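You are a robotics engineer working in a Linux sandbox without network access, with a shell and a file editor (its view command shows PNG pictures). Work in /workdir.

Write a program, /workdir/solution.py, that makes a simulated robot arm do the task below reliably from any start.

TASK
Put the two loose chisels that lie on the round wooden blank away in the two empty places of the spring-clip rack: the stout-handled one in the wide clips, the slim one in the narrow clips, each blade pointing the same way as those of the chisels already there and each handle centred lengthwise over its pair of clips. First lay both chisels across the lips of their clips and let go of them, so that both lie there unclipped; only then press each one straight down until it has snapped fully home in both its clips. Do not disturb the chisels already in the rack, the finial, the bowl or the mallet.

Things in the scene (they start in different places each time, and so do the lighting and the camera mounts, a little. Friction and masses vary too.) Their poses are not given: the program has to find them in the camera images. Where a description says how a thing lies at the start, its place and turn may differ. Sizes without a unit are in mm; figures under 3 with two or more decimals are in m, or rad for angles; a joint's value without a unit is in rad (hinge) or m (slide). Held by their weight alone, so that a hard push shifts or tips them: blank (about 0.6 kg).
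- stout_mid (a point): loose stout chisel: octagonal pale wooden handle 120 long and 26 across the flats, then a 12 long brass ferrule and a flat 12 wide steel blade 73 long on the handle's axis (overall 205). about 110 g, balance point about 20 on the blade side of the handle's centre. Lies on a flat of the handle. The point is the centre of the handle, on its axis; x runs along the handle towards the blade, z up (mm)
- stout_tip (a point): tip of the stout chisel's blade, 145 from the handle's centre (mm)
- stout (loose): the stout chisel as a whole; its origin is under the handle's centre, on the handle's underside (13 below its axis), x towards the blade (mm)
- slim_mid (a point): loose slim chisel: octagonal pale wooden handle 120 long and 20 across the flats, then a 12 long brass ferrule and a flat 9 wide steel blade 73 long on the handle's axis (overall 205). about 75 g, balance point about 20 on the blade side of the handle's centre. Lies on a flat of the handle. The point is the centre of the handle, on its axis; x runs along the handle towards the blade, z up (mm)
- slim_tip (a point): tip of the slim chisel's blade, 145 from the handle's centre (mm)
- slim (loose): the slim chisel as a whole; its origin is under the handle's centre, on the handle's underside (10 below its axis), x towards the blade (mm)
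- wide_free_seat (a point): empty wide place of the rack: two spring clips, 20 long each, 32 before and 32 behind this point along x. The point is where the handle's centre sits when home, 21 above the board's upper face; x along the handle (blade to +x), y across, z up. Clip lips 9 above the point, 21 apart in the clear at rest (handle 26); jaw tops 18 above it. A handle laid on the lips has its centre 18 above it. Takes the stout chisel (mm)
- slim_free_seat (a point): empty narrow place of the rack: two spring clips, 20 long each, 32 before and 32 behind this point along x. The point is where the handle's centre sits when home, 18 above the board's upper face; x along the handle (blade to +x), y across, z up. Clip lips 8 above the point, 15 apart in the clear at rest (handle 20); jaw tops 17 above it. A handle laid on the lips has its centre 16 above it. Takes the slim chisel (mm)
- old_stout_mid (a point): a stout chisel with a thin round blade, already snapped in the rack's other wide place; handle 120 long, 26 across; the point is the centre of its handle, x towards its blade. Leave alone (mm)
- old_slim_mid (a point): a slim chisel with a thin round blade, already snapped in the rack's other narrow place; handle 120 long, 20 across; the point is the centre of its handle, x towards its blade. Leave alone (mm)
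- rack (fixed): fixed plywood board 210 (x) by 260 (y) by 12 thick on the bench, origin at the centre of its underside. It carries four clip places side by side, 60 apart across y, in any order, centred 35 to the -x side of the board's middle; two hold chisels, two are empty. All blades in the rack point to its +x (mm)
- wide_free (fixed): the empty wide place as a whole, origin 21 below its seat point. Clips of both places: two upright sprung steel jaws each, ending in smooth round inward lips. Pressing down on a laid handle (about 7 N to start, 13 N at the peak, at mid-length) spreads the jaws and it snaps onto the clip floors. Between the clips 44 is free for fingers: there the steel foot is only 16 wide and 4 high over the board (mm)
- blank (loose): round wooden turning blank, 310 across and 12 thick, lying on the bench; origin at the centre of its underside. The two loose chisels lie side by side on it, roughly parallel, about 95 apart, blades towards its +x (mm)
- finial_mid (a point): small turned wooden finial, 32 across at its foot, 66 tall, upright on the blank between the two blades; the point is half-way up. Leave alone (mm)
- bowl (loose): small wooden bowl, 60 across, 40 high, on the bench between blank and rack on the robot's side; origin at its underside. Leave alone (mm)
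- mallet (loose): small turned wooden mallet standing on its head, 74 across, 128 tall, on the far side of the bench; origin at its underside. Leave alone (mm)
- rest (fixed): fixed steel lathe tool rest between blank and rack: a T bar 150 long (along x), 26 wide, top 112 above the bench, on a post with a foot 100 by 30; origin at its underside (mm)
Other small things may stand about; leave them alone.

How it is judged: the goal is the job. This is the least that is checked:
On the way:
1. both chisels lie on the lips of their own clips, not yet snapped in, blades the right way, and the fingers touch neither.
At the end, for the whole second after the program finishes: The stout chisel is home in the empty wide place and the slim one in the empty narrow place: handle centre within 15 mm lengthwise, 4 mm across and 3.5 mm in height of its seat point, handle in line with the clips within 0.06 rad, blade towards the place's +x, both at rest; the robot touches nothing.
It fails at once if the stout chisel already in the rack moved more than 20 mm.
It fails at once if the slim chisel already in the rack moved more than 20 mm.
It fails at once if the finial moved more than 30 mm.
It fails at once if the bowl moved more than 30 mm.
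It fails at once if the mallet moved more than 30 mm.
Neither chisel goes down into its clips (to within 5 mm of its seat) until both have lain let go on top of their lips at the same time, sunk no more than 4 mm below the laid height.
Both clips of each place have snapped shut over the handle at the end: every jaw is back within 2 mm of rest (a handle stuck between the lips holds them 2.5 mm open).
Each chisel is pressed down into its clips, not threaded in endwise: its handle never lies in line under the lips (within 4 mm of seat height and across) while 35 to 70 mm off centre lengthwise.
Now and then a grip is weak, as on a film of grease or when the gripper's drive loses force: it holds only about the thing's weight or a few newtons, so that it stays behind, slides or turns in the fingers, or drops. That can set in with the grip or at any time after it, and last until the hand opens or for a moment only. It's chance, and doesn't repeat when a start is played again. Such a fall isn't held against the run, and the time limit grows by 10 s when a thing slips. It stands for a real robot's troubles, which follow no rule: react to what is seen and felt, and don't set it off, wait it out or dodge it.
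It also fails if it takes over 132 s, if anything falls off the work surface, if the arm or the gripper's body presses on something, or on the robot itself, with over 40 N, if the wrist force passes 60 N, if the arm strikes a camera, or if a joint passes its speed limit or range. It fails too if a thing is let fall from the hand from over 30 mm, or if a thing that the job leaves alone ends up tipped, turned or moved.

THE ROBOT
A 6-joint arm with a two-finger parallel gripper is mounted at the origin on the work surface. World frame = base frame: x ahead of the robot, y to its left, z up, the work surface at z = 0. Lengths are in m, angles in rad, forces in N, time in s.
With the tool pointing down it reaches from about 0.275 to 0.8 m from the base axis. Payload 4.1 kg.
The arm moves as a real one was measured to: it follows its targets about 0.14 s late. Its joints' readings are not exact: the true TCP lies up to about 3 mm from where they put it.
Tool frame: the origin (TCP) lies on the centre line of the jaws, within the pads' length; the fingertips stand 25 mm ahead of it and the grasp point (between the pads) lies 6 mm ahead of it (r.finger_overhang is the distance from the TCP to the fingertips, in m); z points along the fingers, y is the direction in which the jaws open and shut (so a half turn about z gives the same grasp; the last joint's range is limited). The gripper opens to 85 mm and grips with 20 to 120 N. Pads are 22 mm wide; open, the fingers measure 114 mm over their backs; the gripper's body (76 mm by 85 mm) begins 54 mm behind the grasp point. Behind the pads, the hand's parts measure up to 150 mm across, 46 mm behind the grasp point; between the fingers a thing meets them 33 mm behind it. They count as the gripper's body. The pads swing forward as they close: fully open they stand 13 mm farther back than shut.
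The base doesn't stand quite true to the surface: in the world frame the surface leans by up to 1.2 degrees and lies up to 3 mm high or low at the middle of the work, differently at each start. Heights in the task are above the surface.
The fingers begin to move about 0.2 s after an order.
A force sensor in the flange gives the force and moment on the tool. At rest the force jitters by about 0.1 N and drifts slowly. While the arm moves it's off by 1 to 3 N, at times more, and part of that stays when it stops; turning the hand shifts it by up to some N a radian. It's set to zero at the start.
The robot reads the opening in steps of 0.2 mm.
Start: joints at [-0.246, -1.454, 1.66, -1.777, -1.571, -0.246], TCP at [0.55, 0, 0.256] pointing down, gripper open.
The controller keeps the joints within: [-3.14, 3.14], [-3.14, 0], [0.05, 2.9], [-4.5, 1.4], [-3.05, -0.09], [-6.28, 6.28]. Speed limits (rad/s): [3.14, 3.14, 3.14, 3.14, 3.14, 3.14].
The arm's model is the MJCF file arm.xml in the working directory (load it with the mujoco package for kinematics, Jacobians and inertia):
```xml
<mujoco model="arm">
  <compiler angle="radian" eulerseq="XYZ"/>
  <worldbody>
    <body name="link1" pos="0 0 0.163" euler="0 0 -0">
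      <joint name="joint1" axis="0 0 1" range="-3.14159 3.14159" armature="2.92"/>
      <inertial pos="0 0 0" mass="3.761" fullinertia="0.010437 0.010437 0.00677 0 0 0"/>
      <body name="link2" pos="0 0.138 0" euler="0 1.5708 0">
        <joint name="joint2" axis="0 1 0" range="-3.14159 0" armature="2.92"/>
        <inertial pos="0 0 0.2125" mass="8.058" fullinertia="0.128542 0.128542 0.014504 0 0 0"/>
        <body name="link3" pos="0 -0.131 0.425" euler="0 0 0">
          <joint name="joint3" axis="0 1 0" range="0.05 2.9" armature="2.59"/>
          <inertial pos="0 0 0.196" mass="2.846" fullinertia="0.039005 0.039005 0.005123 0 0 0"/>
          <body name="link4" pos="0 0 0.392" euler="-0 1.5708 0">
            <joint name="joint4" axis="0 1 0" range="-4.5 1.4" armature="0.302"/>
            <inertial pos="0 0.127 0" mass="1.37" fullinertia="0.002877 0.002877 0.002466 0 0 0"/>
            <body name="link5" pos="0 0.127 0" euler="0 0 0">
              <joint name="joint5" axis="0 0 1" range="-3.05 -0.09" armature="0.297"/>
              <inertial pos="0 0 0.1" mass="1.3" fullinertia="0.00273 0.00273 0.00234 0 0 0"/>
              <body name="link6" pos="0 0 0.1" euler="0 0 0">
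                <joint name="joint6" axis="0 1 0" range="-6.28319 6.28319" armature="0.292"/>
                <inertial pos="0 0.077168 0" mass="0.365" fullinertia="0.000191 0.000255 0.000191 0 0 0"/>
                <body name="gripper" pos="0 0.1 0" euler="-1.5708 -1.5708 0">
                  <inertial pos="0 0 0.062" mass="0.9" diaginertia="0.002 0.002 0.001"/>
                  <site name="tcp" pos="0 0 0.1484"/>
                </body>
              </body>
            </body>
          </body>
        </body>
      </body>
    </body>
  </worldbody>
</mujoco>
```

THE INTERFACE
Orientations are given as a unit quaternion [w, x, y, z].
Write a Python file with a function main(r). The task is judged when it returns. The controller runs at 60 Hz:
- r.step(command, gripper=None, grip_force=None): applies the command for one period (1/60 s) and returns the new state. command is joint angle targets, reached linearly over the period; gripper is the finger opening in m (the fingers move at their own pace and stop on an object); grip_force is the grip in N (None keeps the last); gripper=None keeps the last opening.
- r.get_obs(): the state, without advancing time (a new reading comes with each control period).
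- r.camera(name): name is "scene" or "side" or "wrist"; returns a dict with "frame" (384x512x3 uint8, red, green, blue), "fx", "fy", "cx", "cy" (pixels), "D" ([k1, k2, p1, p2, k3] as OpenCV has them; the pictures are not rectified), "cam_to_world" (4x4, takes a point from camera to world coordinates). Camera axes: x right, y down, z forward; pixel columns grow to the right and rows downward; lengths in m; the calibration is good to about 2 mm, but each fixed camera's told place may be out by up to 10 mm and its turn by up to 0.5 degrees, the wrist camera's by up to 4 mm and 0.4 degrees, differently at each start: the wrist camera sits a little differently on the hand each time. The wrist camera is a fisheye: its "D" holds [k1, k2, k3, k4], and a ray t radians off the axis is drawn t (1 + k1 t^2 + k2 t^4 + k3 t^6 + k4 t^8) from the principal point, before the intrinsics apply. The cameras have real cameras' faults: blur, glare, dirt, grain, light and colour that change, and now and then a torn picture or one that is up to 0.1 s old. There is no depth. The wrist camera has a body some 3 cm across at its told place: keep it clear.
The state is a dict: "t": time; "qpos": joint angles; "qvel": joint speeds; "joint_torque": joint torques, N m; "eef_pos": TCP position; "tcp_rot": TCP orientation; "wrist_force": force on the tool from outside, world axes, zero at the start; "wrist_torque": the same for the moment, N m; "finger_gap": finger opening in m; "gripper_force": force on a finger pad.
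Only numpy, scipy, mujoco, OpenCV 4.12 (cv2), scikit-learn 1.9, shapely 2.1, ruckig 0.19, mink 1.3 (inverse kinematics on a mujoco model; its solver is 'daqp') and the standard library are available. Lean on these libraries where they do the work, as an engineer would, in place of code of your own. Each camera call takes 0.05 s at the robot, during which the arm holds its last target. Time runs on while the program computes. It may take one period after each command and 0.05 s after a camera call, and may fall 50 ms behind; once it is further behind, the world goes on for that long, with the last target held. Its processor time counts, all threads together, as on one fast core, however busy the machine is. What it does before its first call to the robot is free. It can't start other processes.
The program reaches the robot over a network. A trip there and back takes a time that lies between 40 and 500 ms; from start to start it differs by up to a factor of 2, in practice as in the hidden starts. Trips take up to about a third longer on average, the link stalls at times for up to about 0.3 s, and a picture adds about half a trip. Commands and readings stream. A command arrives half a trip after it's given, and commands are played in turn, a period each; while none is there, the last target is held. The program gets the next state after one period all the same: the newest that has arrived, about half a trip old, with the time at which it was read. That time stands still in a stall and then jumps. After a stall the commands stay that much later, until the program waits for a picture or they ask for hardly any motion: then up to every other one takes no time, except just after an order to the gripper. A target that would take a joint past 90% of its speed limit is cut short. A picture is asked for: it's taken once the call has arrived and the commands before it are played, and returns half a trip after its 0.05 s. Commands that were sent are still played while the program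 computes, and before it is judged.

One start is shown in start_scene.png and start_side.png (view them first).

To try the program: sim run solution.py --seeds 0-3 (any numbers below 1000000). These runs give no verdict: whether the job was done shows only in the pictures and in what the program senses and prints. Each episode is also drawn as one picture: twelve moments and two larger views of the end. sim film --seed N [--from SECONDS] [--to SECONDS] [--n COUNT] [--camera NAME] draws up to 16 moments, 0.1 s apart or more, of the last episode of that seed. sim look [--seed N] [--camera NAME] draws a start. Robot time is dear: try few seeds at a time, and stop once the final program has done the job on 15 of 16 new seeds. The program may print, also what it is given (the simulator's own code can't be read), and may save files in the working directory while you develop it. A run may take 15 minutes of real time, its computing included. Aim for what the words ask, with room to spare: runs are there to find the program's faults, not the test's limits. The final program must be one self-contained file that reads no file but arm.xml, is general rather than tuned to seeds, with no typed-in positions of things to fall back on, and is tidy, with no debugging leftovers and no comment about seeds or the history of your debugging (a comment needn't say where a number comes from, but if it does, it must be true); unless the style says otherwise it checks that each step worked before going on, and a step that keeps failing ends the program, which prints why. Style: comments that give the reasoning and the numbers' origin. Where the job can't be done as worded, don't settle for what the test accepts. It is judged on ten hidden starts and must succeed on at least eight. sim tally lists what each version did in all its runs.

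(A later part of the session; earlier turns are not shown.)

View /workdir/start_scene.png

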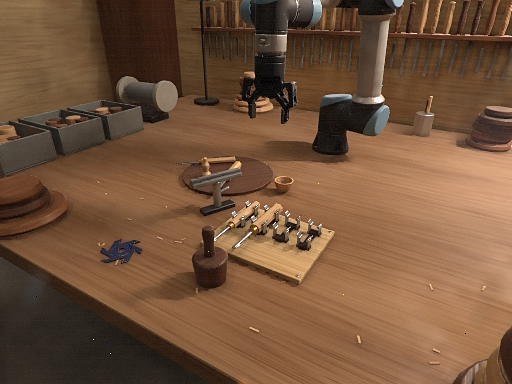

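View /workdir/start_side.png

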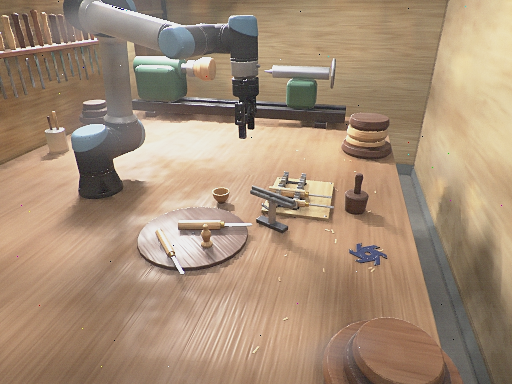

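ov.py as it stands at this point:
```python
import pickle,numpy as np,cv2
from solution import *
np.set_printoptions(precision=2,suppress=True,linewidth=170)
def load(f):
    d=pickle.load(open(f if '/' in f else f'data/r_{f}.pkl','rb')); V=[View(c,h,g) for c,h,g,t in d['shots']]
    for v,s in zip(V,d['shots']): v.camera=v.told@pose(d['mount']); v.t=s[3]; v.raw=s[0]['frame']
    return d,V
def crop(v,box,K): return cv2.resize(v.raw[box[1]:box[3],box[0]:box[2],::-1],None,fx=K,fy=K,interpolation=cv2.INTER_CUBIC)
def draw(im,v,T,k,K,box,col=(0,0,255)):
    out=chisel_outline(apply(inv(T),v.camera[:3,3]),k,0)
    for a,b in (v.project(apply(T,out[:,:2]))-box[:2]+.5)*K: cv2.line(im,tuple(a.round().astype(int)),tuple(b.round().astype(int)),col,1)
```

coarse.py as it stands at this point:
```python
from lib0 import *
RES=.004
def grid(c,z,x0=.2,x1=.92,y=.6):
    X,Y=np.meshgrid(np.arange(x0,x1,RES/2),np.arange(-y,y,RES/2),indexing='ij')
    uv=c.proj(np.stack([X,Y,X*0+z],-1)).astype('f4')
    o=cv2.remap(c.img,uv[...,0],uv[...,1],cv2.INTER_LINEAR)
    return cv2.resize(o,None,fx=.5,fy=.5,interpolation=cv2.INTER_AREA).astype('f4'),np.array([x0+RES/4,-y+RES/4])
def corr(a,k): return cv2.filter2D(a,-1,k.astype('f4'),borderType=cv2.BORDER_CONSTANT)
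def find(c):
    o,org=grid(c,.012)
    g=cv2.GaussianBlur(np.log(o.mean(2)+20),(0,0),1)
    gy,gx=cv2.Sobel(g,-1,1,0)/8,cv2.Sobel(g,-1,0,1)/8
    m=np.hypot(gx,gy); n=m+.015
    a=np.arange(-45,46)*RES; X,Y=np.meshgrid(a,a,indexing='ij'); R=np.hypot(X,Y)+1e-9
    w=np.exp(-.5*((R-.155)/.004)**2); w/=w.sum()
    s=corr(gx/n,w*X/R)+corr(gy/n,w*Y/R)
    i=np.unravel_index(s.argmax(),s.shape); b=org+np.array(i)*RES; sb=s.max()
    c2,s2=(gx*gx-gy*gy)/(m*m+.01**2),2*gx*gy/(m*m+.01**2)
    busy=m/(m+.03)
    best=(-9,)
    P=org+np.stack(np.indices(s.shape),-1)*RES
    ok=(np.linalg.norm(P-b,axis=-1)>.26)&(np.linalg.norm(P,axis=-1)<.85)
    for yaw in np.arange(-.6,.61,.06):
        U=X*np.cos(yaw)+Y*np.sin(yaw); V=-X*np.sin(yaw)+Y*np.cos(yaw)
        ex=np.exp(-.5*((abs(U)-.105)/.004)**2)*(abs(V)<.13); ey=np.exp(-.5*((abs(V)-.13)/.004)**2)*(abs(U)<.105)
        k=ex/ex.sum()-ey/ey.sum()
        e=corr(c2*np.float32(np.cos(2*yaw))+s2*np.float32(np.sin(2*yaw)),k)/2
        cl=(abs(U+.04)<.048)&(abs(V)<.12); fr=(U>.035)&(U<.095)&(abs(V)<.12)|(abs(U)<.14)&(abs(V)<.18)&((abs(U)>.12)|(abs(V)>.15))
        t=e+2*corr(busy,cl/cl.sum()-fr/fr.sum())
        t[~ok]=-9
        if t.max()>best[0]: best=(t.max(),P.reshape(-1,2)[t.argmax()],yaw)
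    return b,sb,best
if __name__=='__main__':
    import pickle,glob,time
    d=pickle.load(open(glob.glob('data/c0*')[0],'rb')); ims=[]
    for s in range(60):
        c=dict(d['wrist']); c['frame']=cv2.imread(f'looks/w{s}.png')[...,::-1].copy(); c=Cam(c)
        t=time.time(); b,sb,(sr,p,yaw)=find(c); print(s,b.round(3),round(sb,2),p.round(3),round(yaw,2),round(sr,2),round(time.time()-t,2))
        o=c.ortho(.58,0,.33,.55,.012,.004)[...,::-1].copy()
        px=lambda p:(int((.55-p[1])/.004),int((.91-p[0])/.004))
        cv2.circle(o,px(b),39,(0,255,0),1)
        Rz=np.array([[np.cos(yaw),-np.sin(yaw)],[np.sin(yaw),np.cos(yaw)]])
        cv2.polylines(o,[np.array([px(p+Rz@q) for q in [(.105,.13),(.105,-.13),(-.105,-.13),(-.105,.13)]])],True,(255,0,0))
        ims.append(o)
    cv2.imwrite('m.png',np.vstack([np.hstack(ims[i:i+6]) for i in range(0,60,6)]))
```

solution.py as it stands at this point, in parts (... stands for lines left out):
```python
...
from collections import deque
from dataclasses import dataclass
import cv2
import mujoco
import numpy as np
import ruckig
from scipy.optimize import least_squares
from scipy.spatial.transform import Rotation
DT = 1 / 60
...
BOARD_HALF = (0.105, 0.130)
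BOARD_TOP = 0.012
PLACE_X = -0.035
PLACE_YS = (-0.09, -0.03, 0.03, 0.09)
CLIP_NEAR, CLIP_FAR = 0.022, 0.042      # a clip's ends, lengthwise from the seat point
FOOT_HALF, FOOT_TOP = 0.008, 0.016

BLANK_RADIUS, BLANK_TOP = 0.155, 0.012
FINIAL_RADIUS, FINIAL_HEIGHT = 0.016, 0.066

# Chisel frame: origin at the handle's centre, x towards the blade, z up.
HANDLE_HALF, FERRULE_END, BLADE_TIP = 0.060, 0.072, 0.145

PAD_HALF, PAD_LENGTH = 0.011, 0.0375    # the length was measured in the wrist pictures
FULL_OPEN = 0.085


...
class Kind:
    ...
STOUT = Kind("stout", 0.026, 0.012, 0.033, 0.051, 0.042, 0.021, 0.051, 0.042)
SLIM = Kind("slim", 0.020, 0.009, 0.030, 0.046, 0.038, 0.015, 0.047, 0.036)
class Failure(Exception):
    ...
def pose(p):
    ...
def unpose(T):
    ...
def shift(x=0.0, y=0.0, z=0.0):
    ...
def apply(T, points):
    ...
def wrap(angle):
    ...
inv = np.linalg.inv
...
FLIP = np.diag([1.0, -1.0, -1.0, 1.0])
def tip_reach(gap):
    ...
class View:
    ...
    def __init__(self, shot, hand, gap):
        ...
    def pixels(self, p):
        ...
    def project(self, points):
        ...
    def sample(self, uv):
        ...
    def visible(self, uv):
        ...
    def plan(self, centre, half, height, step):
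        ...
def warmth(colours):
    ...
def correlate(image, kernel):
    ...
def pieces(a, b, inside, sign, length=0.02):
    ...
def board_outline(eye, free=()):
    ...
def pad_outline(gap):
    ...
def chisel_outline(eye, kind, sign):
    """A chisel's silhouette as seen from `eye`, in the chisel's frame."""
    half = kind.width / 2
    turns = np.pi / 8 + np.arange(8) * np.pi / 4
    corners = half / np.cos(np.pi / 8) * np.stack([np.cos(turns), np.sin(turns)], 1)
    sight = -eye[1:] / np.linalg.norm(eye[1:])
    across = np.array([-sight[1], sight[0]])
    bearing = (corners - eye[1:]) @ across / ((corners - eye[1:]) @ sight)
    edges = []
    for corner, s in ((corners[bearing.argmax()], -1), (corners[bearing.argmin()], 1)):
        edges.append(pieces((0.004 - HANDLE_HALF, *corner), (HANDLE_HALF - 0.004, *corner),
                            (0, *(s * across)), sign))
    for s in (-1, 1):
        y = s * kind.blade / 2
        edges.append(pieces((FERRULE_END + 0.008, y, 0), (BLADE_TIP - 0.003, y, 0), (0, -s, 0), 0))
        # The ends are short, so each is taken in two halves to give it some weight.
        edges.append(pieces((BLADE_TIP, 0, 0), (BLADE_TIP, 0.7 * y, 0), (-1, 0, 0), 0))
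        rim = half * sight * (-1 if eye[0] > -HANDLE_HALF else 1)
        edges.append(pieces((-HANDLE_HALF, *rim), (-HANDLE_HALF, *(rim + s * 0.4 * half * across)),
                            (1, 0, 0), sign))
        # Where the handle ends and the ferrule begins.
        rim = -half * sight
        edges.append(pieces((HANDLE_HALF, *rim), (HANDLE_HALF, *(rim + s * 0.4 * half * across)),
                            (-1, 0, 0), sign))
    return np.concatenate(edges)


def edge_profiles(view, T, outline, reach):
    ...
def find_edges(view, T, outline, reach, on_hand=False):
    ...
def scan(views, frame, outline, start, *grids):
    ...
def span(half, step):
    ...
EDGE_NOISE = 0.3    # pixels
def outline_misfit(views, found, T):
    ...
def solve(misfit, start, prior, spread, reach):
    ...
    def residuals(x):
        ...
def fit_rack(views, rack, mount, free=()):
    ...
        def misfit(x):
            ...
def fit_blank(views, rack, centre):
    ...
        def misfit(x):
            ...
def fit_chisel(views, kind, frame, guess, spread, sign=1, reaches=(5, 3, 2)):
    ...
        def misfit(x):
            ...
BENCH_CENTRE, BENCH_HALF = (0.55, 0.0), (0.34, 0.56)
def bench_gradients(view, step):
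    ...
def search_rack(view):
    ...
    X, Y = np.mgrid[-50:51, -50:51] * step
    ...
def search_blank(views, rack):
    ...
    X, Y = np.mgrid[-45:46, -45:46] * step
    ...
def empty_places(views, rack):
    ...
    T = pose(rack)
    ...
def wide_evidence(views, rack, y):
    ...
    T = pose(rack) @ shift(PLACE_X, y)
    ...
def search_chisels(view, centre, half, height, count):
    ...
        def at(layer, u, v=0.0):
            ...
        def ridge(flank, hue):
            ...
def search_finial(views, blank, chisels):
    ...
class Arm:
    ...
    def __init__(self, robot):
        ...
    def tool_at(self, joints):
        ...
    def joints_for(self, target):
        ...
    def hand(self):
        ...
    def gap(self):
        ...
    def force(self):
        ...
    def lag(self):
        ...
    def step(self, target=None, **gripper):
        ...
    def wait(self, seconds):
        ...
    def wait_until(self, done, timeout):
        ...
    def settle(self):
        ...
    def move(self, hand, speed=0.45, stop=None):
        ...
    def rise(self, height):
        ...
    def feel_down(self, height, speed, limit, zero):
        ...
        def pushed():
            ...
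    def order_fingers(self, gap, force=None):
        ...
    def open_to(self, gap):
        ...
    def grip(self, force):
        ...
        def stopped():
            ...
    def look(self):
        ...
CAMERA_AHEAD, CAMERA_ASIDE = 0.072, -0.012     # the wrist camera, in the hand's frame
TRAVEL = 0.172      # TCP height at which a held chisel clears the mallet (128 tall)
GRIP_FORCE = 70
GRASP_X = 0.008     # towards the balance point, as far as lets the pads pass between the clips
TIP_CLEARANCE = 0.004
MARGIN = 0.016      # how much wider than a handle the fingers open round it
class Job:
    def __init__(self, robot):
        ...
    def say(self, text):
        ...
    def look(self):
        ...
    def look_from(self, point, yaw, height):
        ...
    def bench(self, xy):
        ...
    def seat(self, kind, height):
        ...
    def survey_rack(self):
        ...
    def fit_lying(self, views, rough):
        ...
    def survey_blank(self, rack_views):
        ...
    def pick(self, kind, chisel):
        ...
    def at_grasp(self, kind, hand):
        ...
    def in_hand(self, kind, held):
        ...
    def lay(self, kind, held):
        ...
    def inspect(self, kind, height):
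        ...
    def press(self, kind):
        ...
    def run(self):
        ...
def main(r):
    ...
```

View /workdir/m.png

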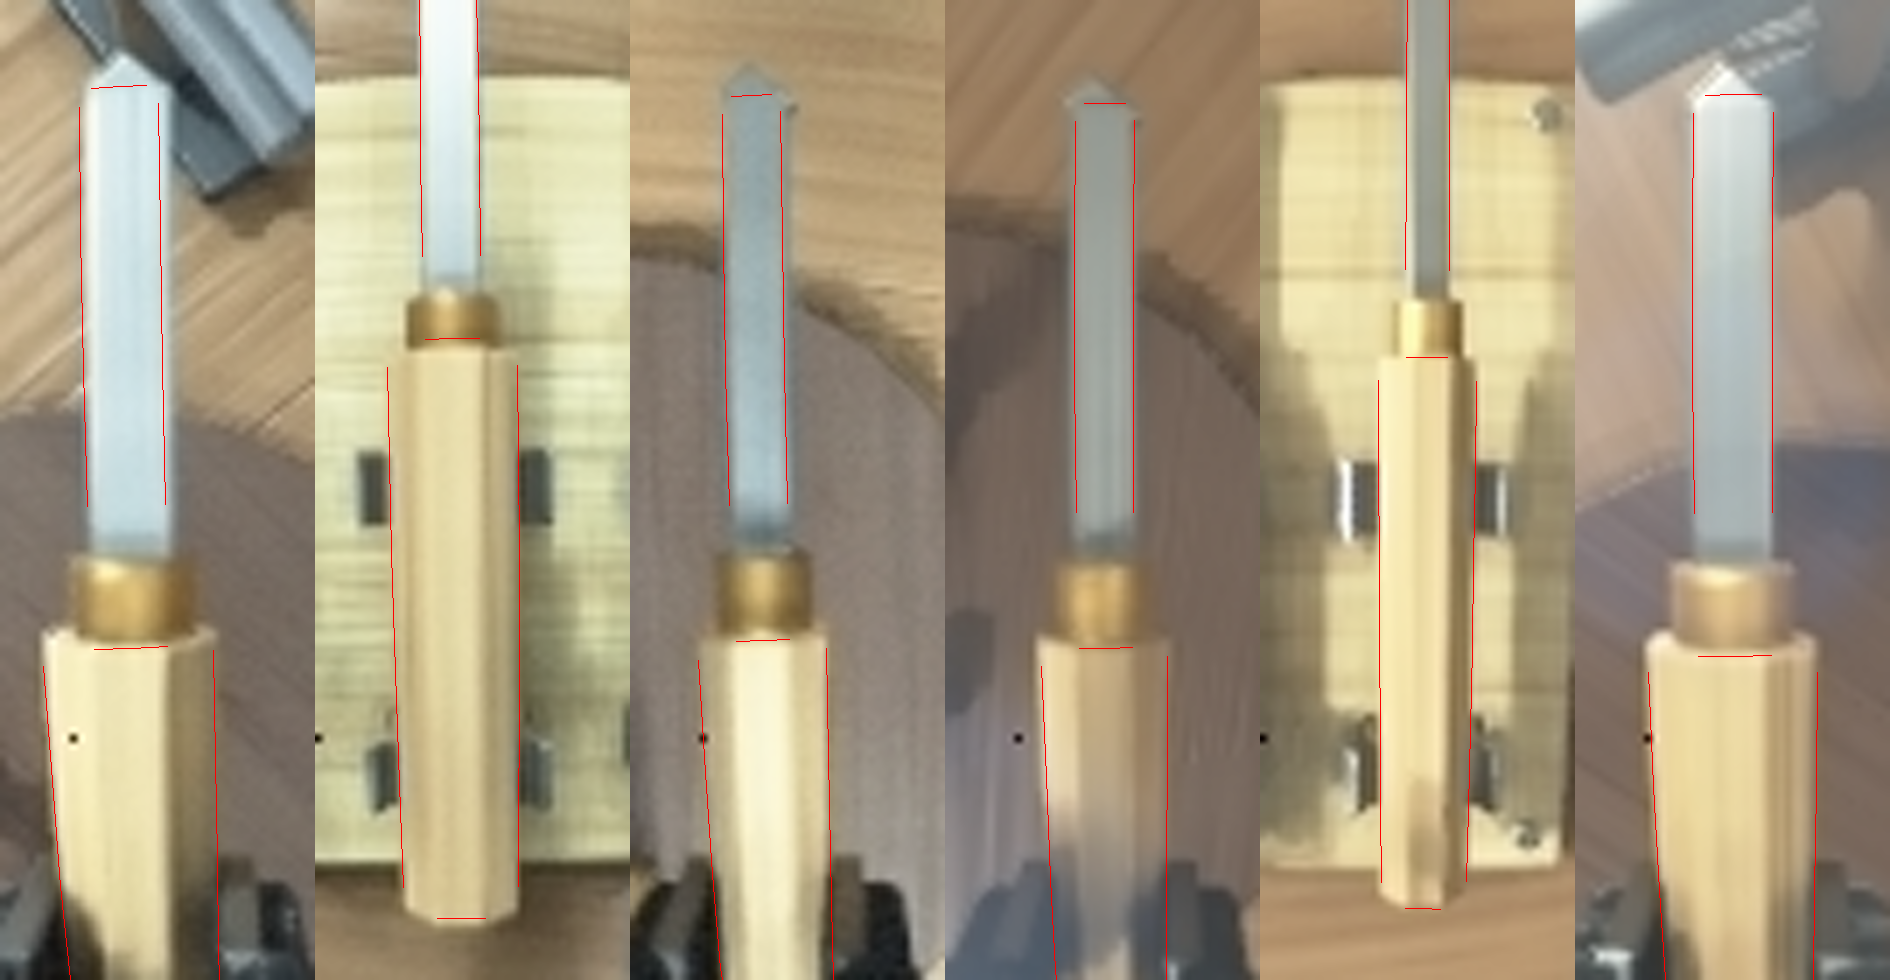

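```bash
cd /workdir; python - <<'E'
s=open('part1.py').read()
s=s.replace('''        edges.append(pieces((FERRULE_END + 0.008, y, 0), (BLADE_TIP - 0.003, y, 0), (0, -s, 0), 0))
        # The ends are short, so each is taken in two halves to give it some weight.
        edges.append(pieces((BLADE_TIP, 0, 0), (BLADE_TIP, 0.7 * y, 0), (-1, 0, 0), 0))
''','''        z = 0.0015      # the blade's upper face
        edges.append(pieces((FERRULE_END + 0.008, y, z), (BLADE_TIP - 0.005, y, z), (0, -s, 0), 0))
        # In the pictures the blade runs on into a short point.
        edges.append(pieces((BLADE_TIP + 0.004, s * 0.001, z), (BLADE_TIP, s * 0.005, z),
                            (-0.7, -0.7 * s, 0), 0))
        # The handle's ends are short, so each is taken in two halves to give it some weight.
''')
s=s.replace('''FINIAL_RADIUS, FINIAL_HEIGHT = 0.016, 0.066
''','''FINIAL_RADIUS, FINIAL_HEIGHT = 0.016, 0.066
REST_HALF, REST_TOP = (0.075, 0.013), 0.112
''')
s+='''

def search_rest(views, bench):
    """Pose of the tool rest: a steel-grey bar with wood on both sides, which lies at the same
    spot in every view when they are laid out at the bar's height."""
    step = 0.003
    layers = []
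    for view in views:
        colours, valid, points = view.plan(BENCH_CENTRE, (0.33, 0.3), bench + REST_TOP - 0.006, step)
        warm = warmth(colours)
        wood = cv2.medianBlur((warm * 200).clip(0, 255).astype(np.uint8), 41) / 200
        layers.append(np.tanh((wood - warm) / 0.25) * valid)
    steel = np.mean(layers, 0) + np.min(layers, 0)
    X, Y = np.mgrid[-34:35, -34:35] * step
    best = (-np.inf, None)
    for yaw in np.arange(-np.pi / 2, np.pi / 2, 0.05):
        U, V = X * np.cos(yaw) + Y * np.sin(yaw), Y * np.cos(yaw) - X * np.sin(yaw)
        outside = np.maximum(abs(U) - REST_HALF[0], abs(V) - REST_HALF[1])
        bar, around = outside < 0, (outside > 0.002) & (outside < 0.016)
        score = correlate(steel, bar / bar.sum() - around / around.sum())
        if score.max() > best[0]:
            best = (score.max(), [*points.reshape(-1, 3)[score.argmax(), :2], bench, 0, 0, yaw])
    return pose(best[1])
'''
open('part1.py','w').write(s)
E
cat part1.py part2.py > solution.py
for s in $(seq 60 119); do f=$(sim look --seed $s --camera wrist | cut -d' ' -f2); mv $f looks/w$s.png; done
cat > t6.py <<'E'
from ov import *
from shapely import LineString,Point,Polygon
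d,V=load('22596326'); c0,h0,g0,_=d['shots'][0]; ims=[]
for s in range(120):
    c=dict(c0); c['frame']=cv2.imread(f'looks/w{s}.png')[...,::-1].copy(); v=View(c,h0,g0); v.raw=c['frame']
    v.camera=v.told@pose([0,-.002,0,0,0,.008])
    r=search_rack(v); b=search_blank([v],r); B=shift(*b,0); R=search_rest([v],0)
    j=Job.__new__(Job); j.blank=B
    F=sorted([j.fit_lying([v],x) for x in search_chisels(v,b,.24,.024,4)],key=lambda f:-f[0])[:2]
    fin=search_finial([v],B,[f[2] for f in F])
    bar=Polygon(apply(R,[(.075,.013,0),(.075,-.013,0),(-.075,-.013,0),(-.075,.013,0)])[:,:2])
    out=f'{s:3d} ryaw {r[5]:5.2f} rest-place {1000*min(bar.distance(Point(apply(pose(r),(PLACE_X,y,0))[:2])) for y in PLACE_YS):4.0f}'
    for sc,k,T in F:
        if sc<1.3: continue
        hand=LineString(apply(T,[(.008,.05,0),(.008,-.05,0)])[:,:2])
        out+=f' | {k.name:5s} fin {(apply(inv(T),fin)[:2]*1000).round()} rest-chisel {1000*bar.distance(LineString(apply(T,[(-.06,0,0),(.15,0,0)])[:,:2])):4.0f} rest-mid {1000*bar.distance(Point(T[:2,3])):4.0f}'
    print(out)
    if s<60:
        box=np.array([110,70,400,260]); im=crop(v,box,1)
        for sc,k,T in F: draw(im,v,T,k,1,box)
        for P in (apply(R,[(.075,0,.11),(-.075,0,.11)]),[fin,fin+(0,0,.066)]): cv2.polylines(im,[(v.project(np.array(P))-box[:2]).round().astype(int)],False,(0,255,0))
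        ims.append(im)
cv2.imwrite('m.png',np.vstack([np.hstack(ims[i:i+7]) for i in range(0,56,7)]))
E
python t6.py
```

View /workdir/m.png

```text
  0 ryaw -0.15 rest-place  396 | slim  fin [ 10. -64.] rest-chisel   44 rest-mid   46
  1 ryaw  0.20 rest-place  251 | stout fin [ 3. 80.] rest-chisel   26 rest-mid  155
  2 ryaw -0.15 rest-place  215 | stout fin [-86. -71.] rest-chisel   35 rest-mid  173 | slim  fin [76. 69.] rest-chisel  125 rest-mid  184
  3 ryaw  0.05 rest-place  110 | stout fin [-53.  26.] rest-chisel  147 rest-mid  281
  4 ryaw -0.15 rest-place   73 | stout fin [-24.  39.] rest-chisel  124 rest-mid  189
  5 ryaw  0.00 rest-place  171 | slim  fin [109. -80.] rest-chisel  179 rest-mid  269
  6 ryaw  0.15 rest-place  188 | slim  fin [-68.  72.] rest-chisel  136 rest-mid  203
  7 ryaw -0.10 rest-place  124 | slim  fin [-154.   -2.] rest-chisel   59 rest-mid  146 | stout fin [-168.   99.] rest-chisel   96 rest-mid  180
  8 ryaw  0.10 rest-place  161 | slim  fin [ 94. -55.] rest-chisel  238 rest-mid  247 | stout fin [-17. -56.] rest-chisel  350 rest-mid  351
  9 ryaw  0.10 rest-place  129 | slim  fin [ -61. -137.] rest-chisel  208 rest-mid  307 | slim  fin [134. -38.] rest-chisel  267 rest-mid  323
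 10 ryaw -0.10 rest-place  120 | stout fin [111. -34.] rest-chisel   71 rest-mid  213 | slim  fin [107.  39.] rest-chisel  115 rest-mid  236
 11 ryaw -0.20 rest-place  267 | stout fin [ 84. -33.] rest-chisel  126 rest-mid  182
 12 ryaw  0.05 rest-place  200
 13 ryaw -0.05 rest-place  190 | slim  fin [-51.  70.] rest-chisel  210 rest-mid  263
 14 ryaw  0.15 rest-place   83 | slim  fin [ 79. 206.] rest-chisel  189 rest-mid  204
 15 ryaw -0.20 rest-place   70 | stout fin [122. -35.] rest-chisel  142 rest-mid  159
 16 ryaw -0.05 rest-place  108 | slim  fin [ -57. -115.] rest-chisel  255 rest-mid  347
 17 ryaw -0.05 rest-place  129 | slim  fin [118.  54.] rest-chisel  187 rest-mid  289
 18 ryaw  0.25 rest-place   66
 19 ryaw -0.15 rest-place   77
 20 ryaw  0.00 rest-place   87 | stout fin [-46.  84.] rest-chisel   94 rest-mid  167
 21 ryaw -0.15 rest-place  233
 22 ryaw  0.05 rest-place  138 | slim  fin [-47. 190.] rest-chisel   53 rest-mid  150
 23 ryaw  0.20 rest-place   59 | slim  fin [-102.  169.] rest-chisel  154 rest-mid  154
 24 ryaw  0.00 rest-place  151 | slim  fin [124. -41.] rest-chisel  146 rest-mid  295 | slim  fin [ 23. 117.] rest-chisel  187 rest-mid  255
 25 ryaw  0.15 rest-place   79 | slim  fin [128.  38.] rest-chisel  166 rest-mid  307 | stout fin [ 76. -62.] rest-chisel   84 rest-mid  233
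 26 ryaw  0.10 rest-place   79 | stout fin [-15. -63.] rest-chisel   99 rest-mid  177
 27 ryaw -0.10 rest-place   83
 28 ryaw -0.15 rest-place  164 | slim  fin [104.  59.] rest-chisel   66 rest-mid  215
 29 ryaw  0.00 rest-place  163
 30 ryaw  0.05 rest-place   64 | slim  fin [ 89. -46.] rest-chisel  169 rest-mid  229
 31 ryaw  0.00 rest-place  108 | stout fin [-82. 161.] rest-chisel  241 rest-mid  300
 32 ryaw -0.05 rest-place  167
 33 ryaw -0.10 rest-place  112
 34 ryaw -1.00 rest-place  278
 35 ryaw  0.05 rest-place  135 | slim  fin [-149.  -13.] rest-chisel   97 rest-mid  105
 36 ryaw  0.25 rest-place   78 | stout fin [ -81. -218.] rest-chisel   94 rest-mid  225 | slim  fin [41. 90.] rest-chisel  200 rest-mid  256
 37 ryaw  0.10 rest-place  106 | slim  fin [207.   9.] rest-chisel   92 rest-mid  241 | stout fin [166. 108.] rest-chisel   52 rest-mid  198
 38 ryaw  0.05 rest-place  123 | stout fin [  31. -237.] rest-chisel   40 rest-mid  115
 39 ryaw -0.05 rest-place  139 | slim  fin [-19. 185.] rest-chisel  135 rest-mid  231 | slim  fin [-115.   68.] rest-chisel  285 rest-mid  305
 40 ryaw  0.15 rest-place  147 | slim  fin [94. 51.] rest-chisel  103 rest-mid  174
 41 ryaw  0.15 rest-place   70 | slim  fin [-27. 103.] rest-chisel  189 rest-mid  197 | stout fin [-56. 125.] rest-chisel  268 rest-mid  328
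 42 ryaw  0.00 rest-place  155 | slim  fin [-21. -69.] rest-chisel  183 rest-mid  202 | stout fin [ 61. -60.] rest-chisel   25 rest-mid  168
 43 ryaw  0.15 rest-place  138 | slim  fin [ 78. -44.] rest-chisel  213 rest-mid  219 | stout fin [82. 56.] rest-chisel  308 rest-mid  308
 44 ryaw  0.20 rest-place  195 | stout fin [123. -54.] rest-chisel  179 rest-mid  191
 45 ryaw  0.15 rest-place  148 | stout fin [93. 67.] rest-chisel  215 rest-mid  293 | slim  fin [143. -52.] rest-chisel  150 rest-mid  281
 46 ryaw  0.05 rest-place  166 | stout fin [109.  59.] rest-chisel  303 rest-mid  368 | slim  fin [  64. -106.] rest-chisel  137 rest-mid  280
 47 ryaw -0.15 rest-place   79 | stout fin [ 64. -91.] rest-chisel   70 rest-mid  197 | slim  fin [-59. -56.] rest-chisel  238 rest-mid  272
 48 ryaw -0.35 rest-place  117 | slim  fin [ 65. -76.] rest-chisel  240 rest-mid  240
 49 ryaw  0.05 rest-place  172 | stout fin [105.  78.] rest-chisel  317 rest-mid  402
 50 ryaw  0.15 rest-place  113 | slim  fin [-63. -64.] rest-chisel  235 rest-mid  285
 51 ryaw -0.10 rest-place  184 | stout fin [ 26. 212.] rest-chisel  151 rest-mid  170
 52 ryaw -0.15 rest-place  290
 53 ryaw  0.05 rest-place  190 | slim  fin [-117.    8.] rest-chisel  134 rest-mid  135 | slim  fin [-103.    9.] rest-chisel  133 rest-mid  133
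 54 ryaw  0.05 rest-place   70 | stout fin [-126. -162.] rest-chisel   68 rest-mid  206 | slim  fin [76. 28.] rest-chisel  191 rest-mid  234
 55 ryaw  0.15 rest-place  190 | slim  fin [86. 58.] rest-chisel  201 rest-mid  258
 56 ryaw  0.05 rest-place  218 | stout fin [-31.  52.] rest-chisel  105 rest-mid  150 | slim  fin [ 54. 105.] rest-chisel  239 rest-mid  263
 57 ryaw  0.00 rest-place  100
 58 ryaw -0.10 rest-place   86
 59 ryaw  0.00 rest-place  152 | slim  fin [ -94. -125.] rest-chisel   52 rest-mid  185
 60 ryaw  0.95 rest-place  231 | slim  fin [   3. -147.] rest-chisel    0 rest-mid    0 | slim  fin [132.  43.] rest-chisel  181 rest-mid  241
 61 ryaw  0.10 rest-place  104
 62 ryaw -0.10 rest-place  259
 63 ryaw  0.05 rest-place  134 | stout fin [ -54. -100.] rest-chisel  144 rest-mid  269 | slim  fin [-120.  141.] rest-chisel   72 rest-mid  222
 64 ryaw -0.05 rest-place  194 | slim  fin [-94. -88.] rest-chisel  126 rest-mid  234
 65 ryaw -0.10 rest-place   94
 66 ryaw  0.05 rest-place  171
 67 ryaw -0.05 rest-place  116 | slim  fin [ -0. 147.] rest-chisel  250 rest-mid  302 | slim  fin [  -1. -147.] rest-chisel  172 rest-mid  301
 68 ryaw  0.05 rest-place  110 | stout fin [ 99. -44.] rest-chisel  192 rest-mid  195 | slim  fin [-17. -84.] rest-chisel  234 rest-mid  311
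 69 ryaw  0.10 rest-place   73 | slim  fin [128. -51.] rest-chisel   78 rest-mid  182
 70 ryaw  0.15 rest-place  217 | slim  fin [-148.  -87.] rest-chisel   68 rest-mid  174 | slim  fin [-135.  -87.] rest-chisel   77 rest-mid  183
 71 ryaw -0.70 rest-place    4
 72 ryaw -0.15 rest-place  229 | slim  fin [120. -88.] rest-chisel   72 rest-mid  115
 73 ryaw  0.20 rest-place   95 | slim  fin [-126.  -65.] rest-chisel   67 rest-mid  204 | slim  fin [179.  -3.] rest-chisel  201 rest-mid  226
 74 ryaw -0.05 rest-place  164 | slim  fin [ 35. 207.] rest-chisel  129 rest-mid  135
 75 ryaw  0.05 rest-place  181 | slim  fin [139.  51.] rest-chisel  115 rest-mid  250
 76 ryaw  0.10 rest-place  185 | slim  fin [-125.  -40.] rest-chisel  283 rest-mid  343
 77 ryaw -0.10 rest-place  161 | stout fin [-47.  29.] rest-chisel  116 rest-mid  265
 78 ryaw  0.15 rest-place  150
 79 ryaw -0.20 rest-place  154
 80 ryaw  0.05 rest-place  113 | stout fin [123. -83.] rest-chisel  103 rest-mid  103 | slim  fin [-103.   37.] rest-chisel  181 rest-mid  197
 81 ryaw  0.05 rest-place  188 | stout fin [-84. -92.] rest-chisel  138 rest-mid  268 | slim  fin [-62. -27.] rest-chisel  117 rest-mid  261
 82 ryaw  0.20 rest-place  103 | slim  fin [-95.  86.] rest-chisel   88 rest-mid  180 | slim  fin [149. 102.] rest-chisel  190 rest-mid  240
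 83 ryaw -0.05 rest-place  251 | stout fin [ -99. -110.] rest-chisel  139 rest-mid  264
 84 ryaw  0.15 rest-place  270 | slim  fin [103. -37.] rest-chisel  147 rest-mid  150
 85 ryaw  0.00 rest-place  144
 86 ryaw  0.10 rest-place  153 | stout fin [104. -43.] rest-chisel  150 rest-mid  209
 87 ryaw  0.00 rest-place  120 | slim  fin [-106.  -33.] rest-chisel   85 rest-mid  123
 88 ryaw  0.95 rest-place  332
 89 ryaw -0.25 rest-place  346 | stout fin [53. 88.] rest-chisel   81 rest-mid  124 | slim  fin [ 8. 64.] rest-chisel  214 rest-mid  255
 90 ryaw  0.05 rest-place  140 | stout fin [94. 36.] rest-chisel  225 rest-mid  374
 91 ryaw -0.50 rest-place  226
 92 ryaw  0.20 rest-place   81 | stout fin [ 41. -28.] rest-chisel   41 rest-mid  181
 93 ryaw  0.00 rest-place  258 | slim  fin [87. 59.] rest-chisel  162 rest-mid  211 | stout fin [-8. 94.] rest-chisel  281 rest-mid  319
 94 ryaw -0.20 rest-place   95 | slim  fin [ 27. 192.] rest-chisel  173 rest-mid  174
 95 ryaw -0.05 rest-place  198
 96 ryaw  0.15 rest-place  164 | stout fin [ 17. -71.] rest-chisel  277 rest-mid  361
 97 ryaw  0.90 rest-place  285
 98 ryaw -0.05 rest-place  105 | stout fin [ 40. -46.] rest-chisel   42 rest-mid  187 | slim  fin [70. 60.] rest-chisel   65 rest-mid  214
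 99 ryaw  0.20 rest-place  176 | slim  fin [ 61. 216.] rest-chisel   86 rest-mid  153
100 ryaw -0.15 rest-place  189 | slim  fin [110. -40.] rest-chisel   76 rest-mid  226 | stout fin [-76. -55.] rest-chisel  166 rest-mid  214
101 ryaw  0.05 rest-place  115 | slim  fin [106. -40.] rest-chisel  204 rest-mid  247 | stout fin [-78. -67.] rest-chisel  135 rest-mid  172
102 ryaw -0.60 rest-place  154 | slim  fin [32. 84.] rest-chisel  315 rest-mid  317
103 ryaw  0.05 rest-place  125 | slim  fin [  1. -79.] rest-chisel  110 rest-mid  142
104 ryaw -0.15 rest-place  105
105 ryaw  0.00 rest-place  147
106 ryaw  0.00 rest-place  110 | slim  fin [58. 76.] rest-chisel   44 rest-mid   89 | slim  fin [ 2. 96.] rest-chisel  214 rest-mid  232
107 ryaw  0.15 rest-place  106 | stout fin [-51. -55.] rest-chisel  134 rest-mid  272
108 ryaw  0.20 rest-place  179 | slim  fin [79. 92.] rest-chisel  391 rest-mid  476
109 ryaw  0.15 rest-place   83 | stout fin [-109.  120.] rest-chisel   20 rest-mid  155
110 ryaw  0.05 rest-place  263 | slim  fin [ -55. -159.] rest-chisel  101 rest-mid  217
111 ryaw  0.10 rest-place  250 | stout fin [148.  60.] rest-chisel  174 rest-mid  311
112 ryaw  0.10 rest-place  249 | stout fin [ 98. -98.] rest-chisel  175 rest-mid  234 | slim  fin [ -76. -120.] rest-chisel  327 rest-mid  369
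113 ryaw  0.05 rest-place  140 | slim  fin [ 98. -74.] rest-chisel   94 rest-mid  113
114 ryaw  0.00 rest-place  220
115 ryaw  0.00 rest-place  117 | stout fin [-14.  73.] rest-chisel  141 rest-mid  262
116 ryaw  0.15 rest-place  271 | slim  fin [ -82. -209.] rest-chisel  124 rest-mid  197
117 ryaw  0.15 rest-place  182 | stout fin [ 56. -71.] rest-chisel  222 rest-mid  270
118 ryaw -0.10 rest-place  140 | slim  fin [147.  42.] rest-chisel  103 rest-mid  155 | slim  fin [103. -96.] rest-chisel  159 rest-mid  215
119 ryaw -0.15 rest-place  181 | stout fin [-4. 83.] rest-chisel  139 rest-mid  140
```

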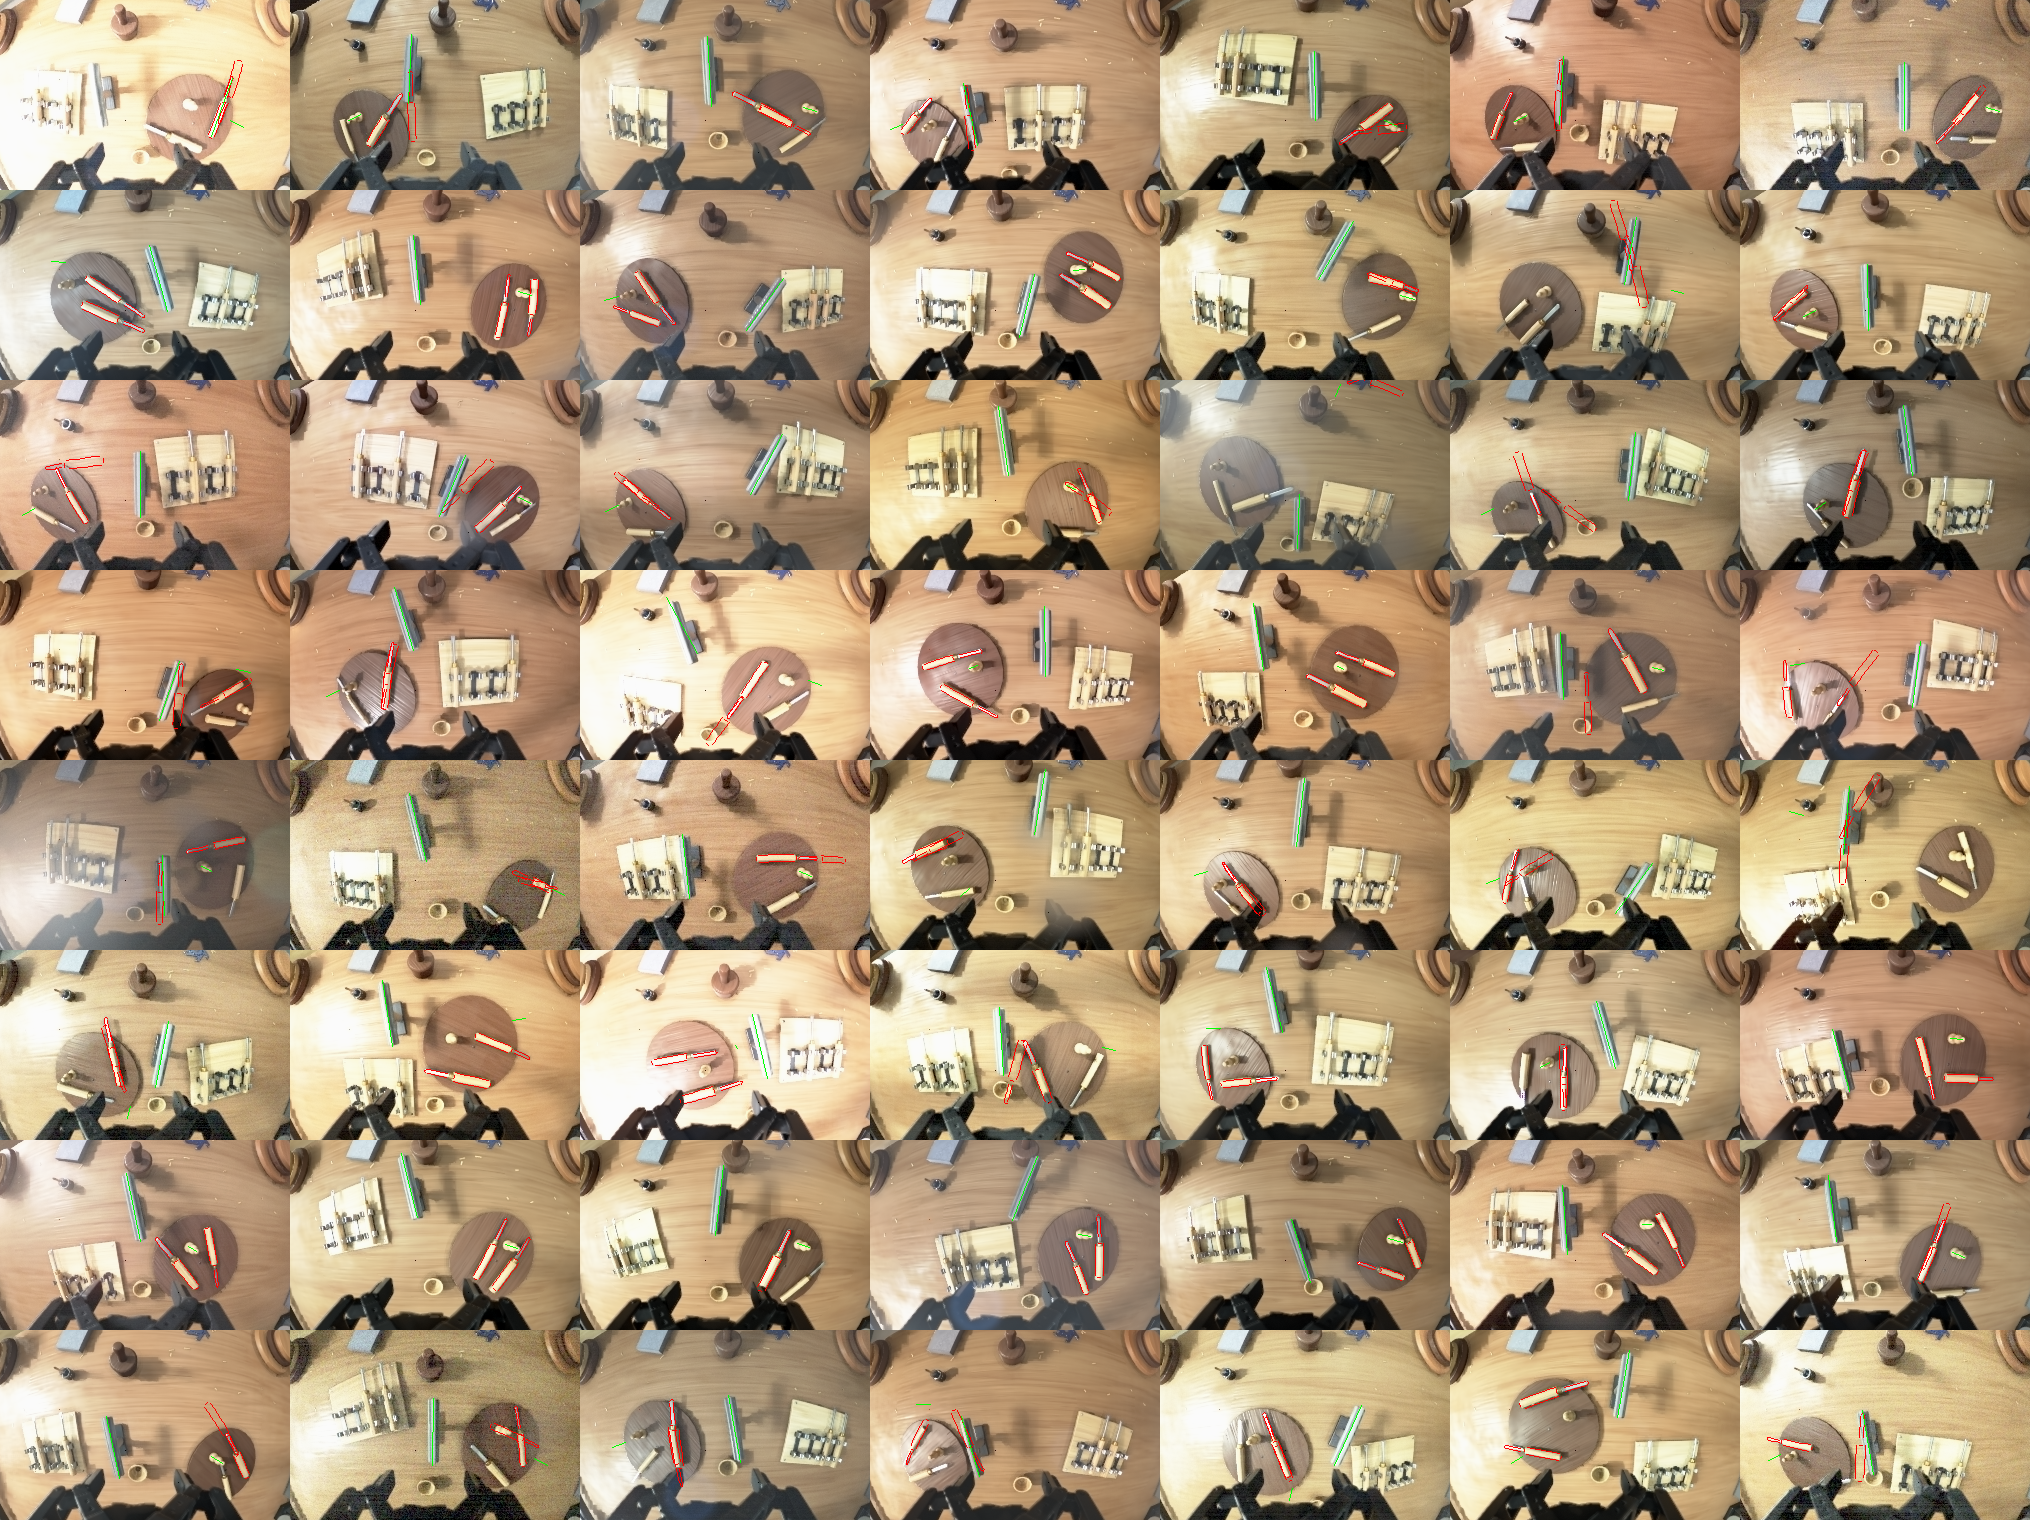

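```bash
cd /workdir; cat > t7.py <<'E'
from ov import *
d,V=load('22596326'); c0,h0,g0,_=d['shots'][0]; ims=[]
for s in (12,18,34,60,71,88,91,97,102,0,48,89):
    c=dict(c0); c['frame']=cv2.imread(f'looks/w{s}.png')[...,::-1].copy(); v=View(c,h0,g0); v.raw=c['frame']
    r=search_rack(v); b=search_blank([v],r)
    box=np.array([100,60,410,270]); im=crop(v,box,1.6)
    P=apply(pose(r),[(.105,.13,0),(.105,-.13,0),(-.105,-.13,0),(-.105,.13,0)])
    cv2.polylines(im,[((v.project(P)-box[:2])*1.6).round().astype(int)],True,(0,0,255))
    cv2.circle(im,tuple(((v.project(np.r_[b,0])-box[:2])*1.6).astype(int)),5,(0,255,0),2); ims.append(im)
cv2.imwrite('m.png',np.vstack([np.hstack(ims[i:i+4]) for i in range(0,12,4)]))
E
python t7.py
```

View /workdir/m.png

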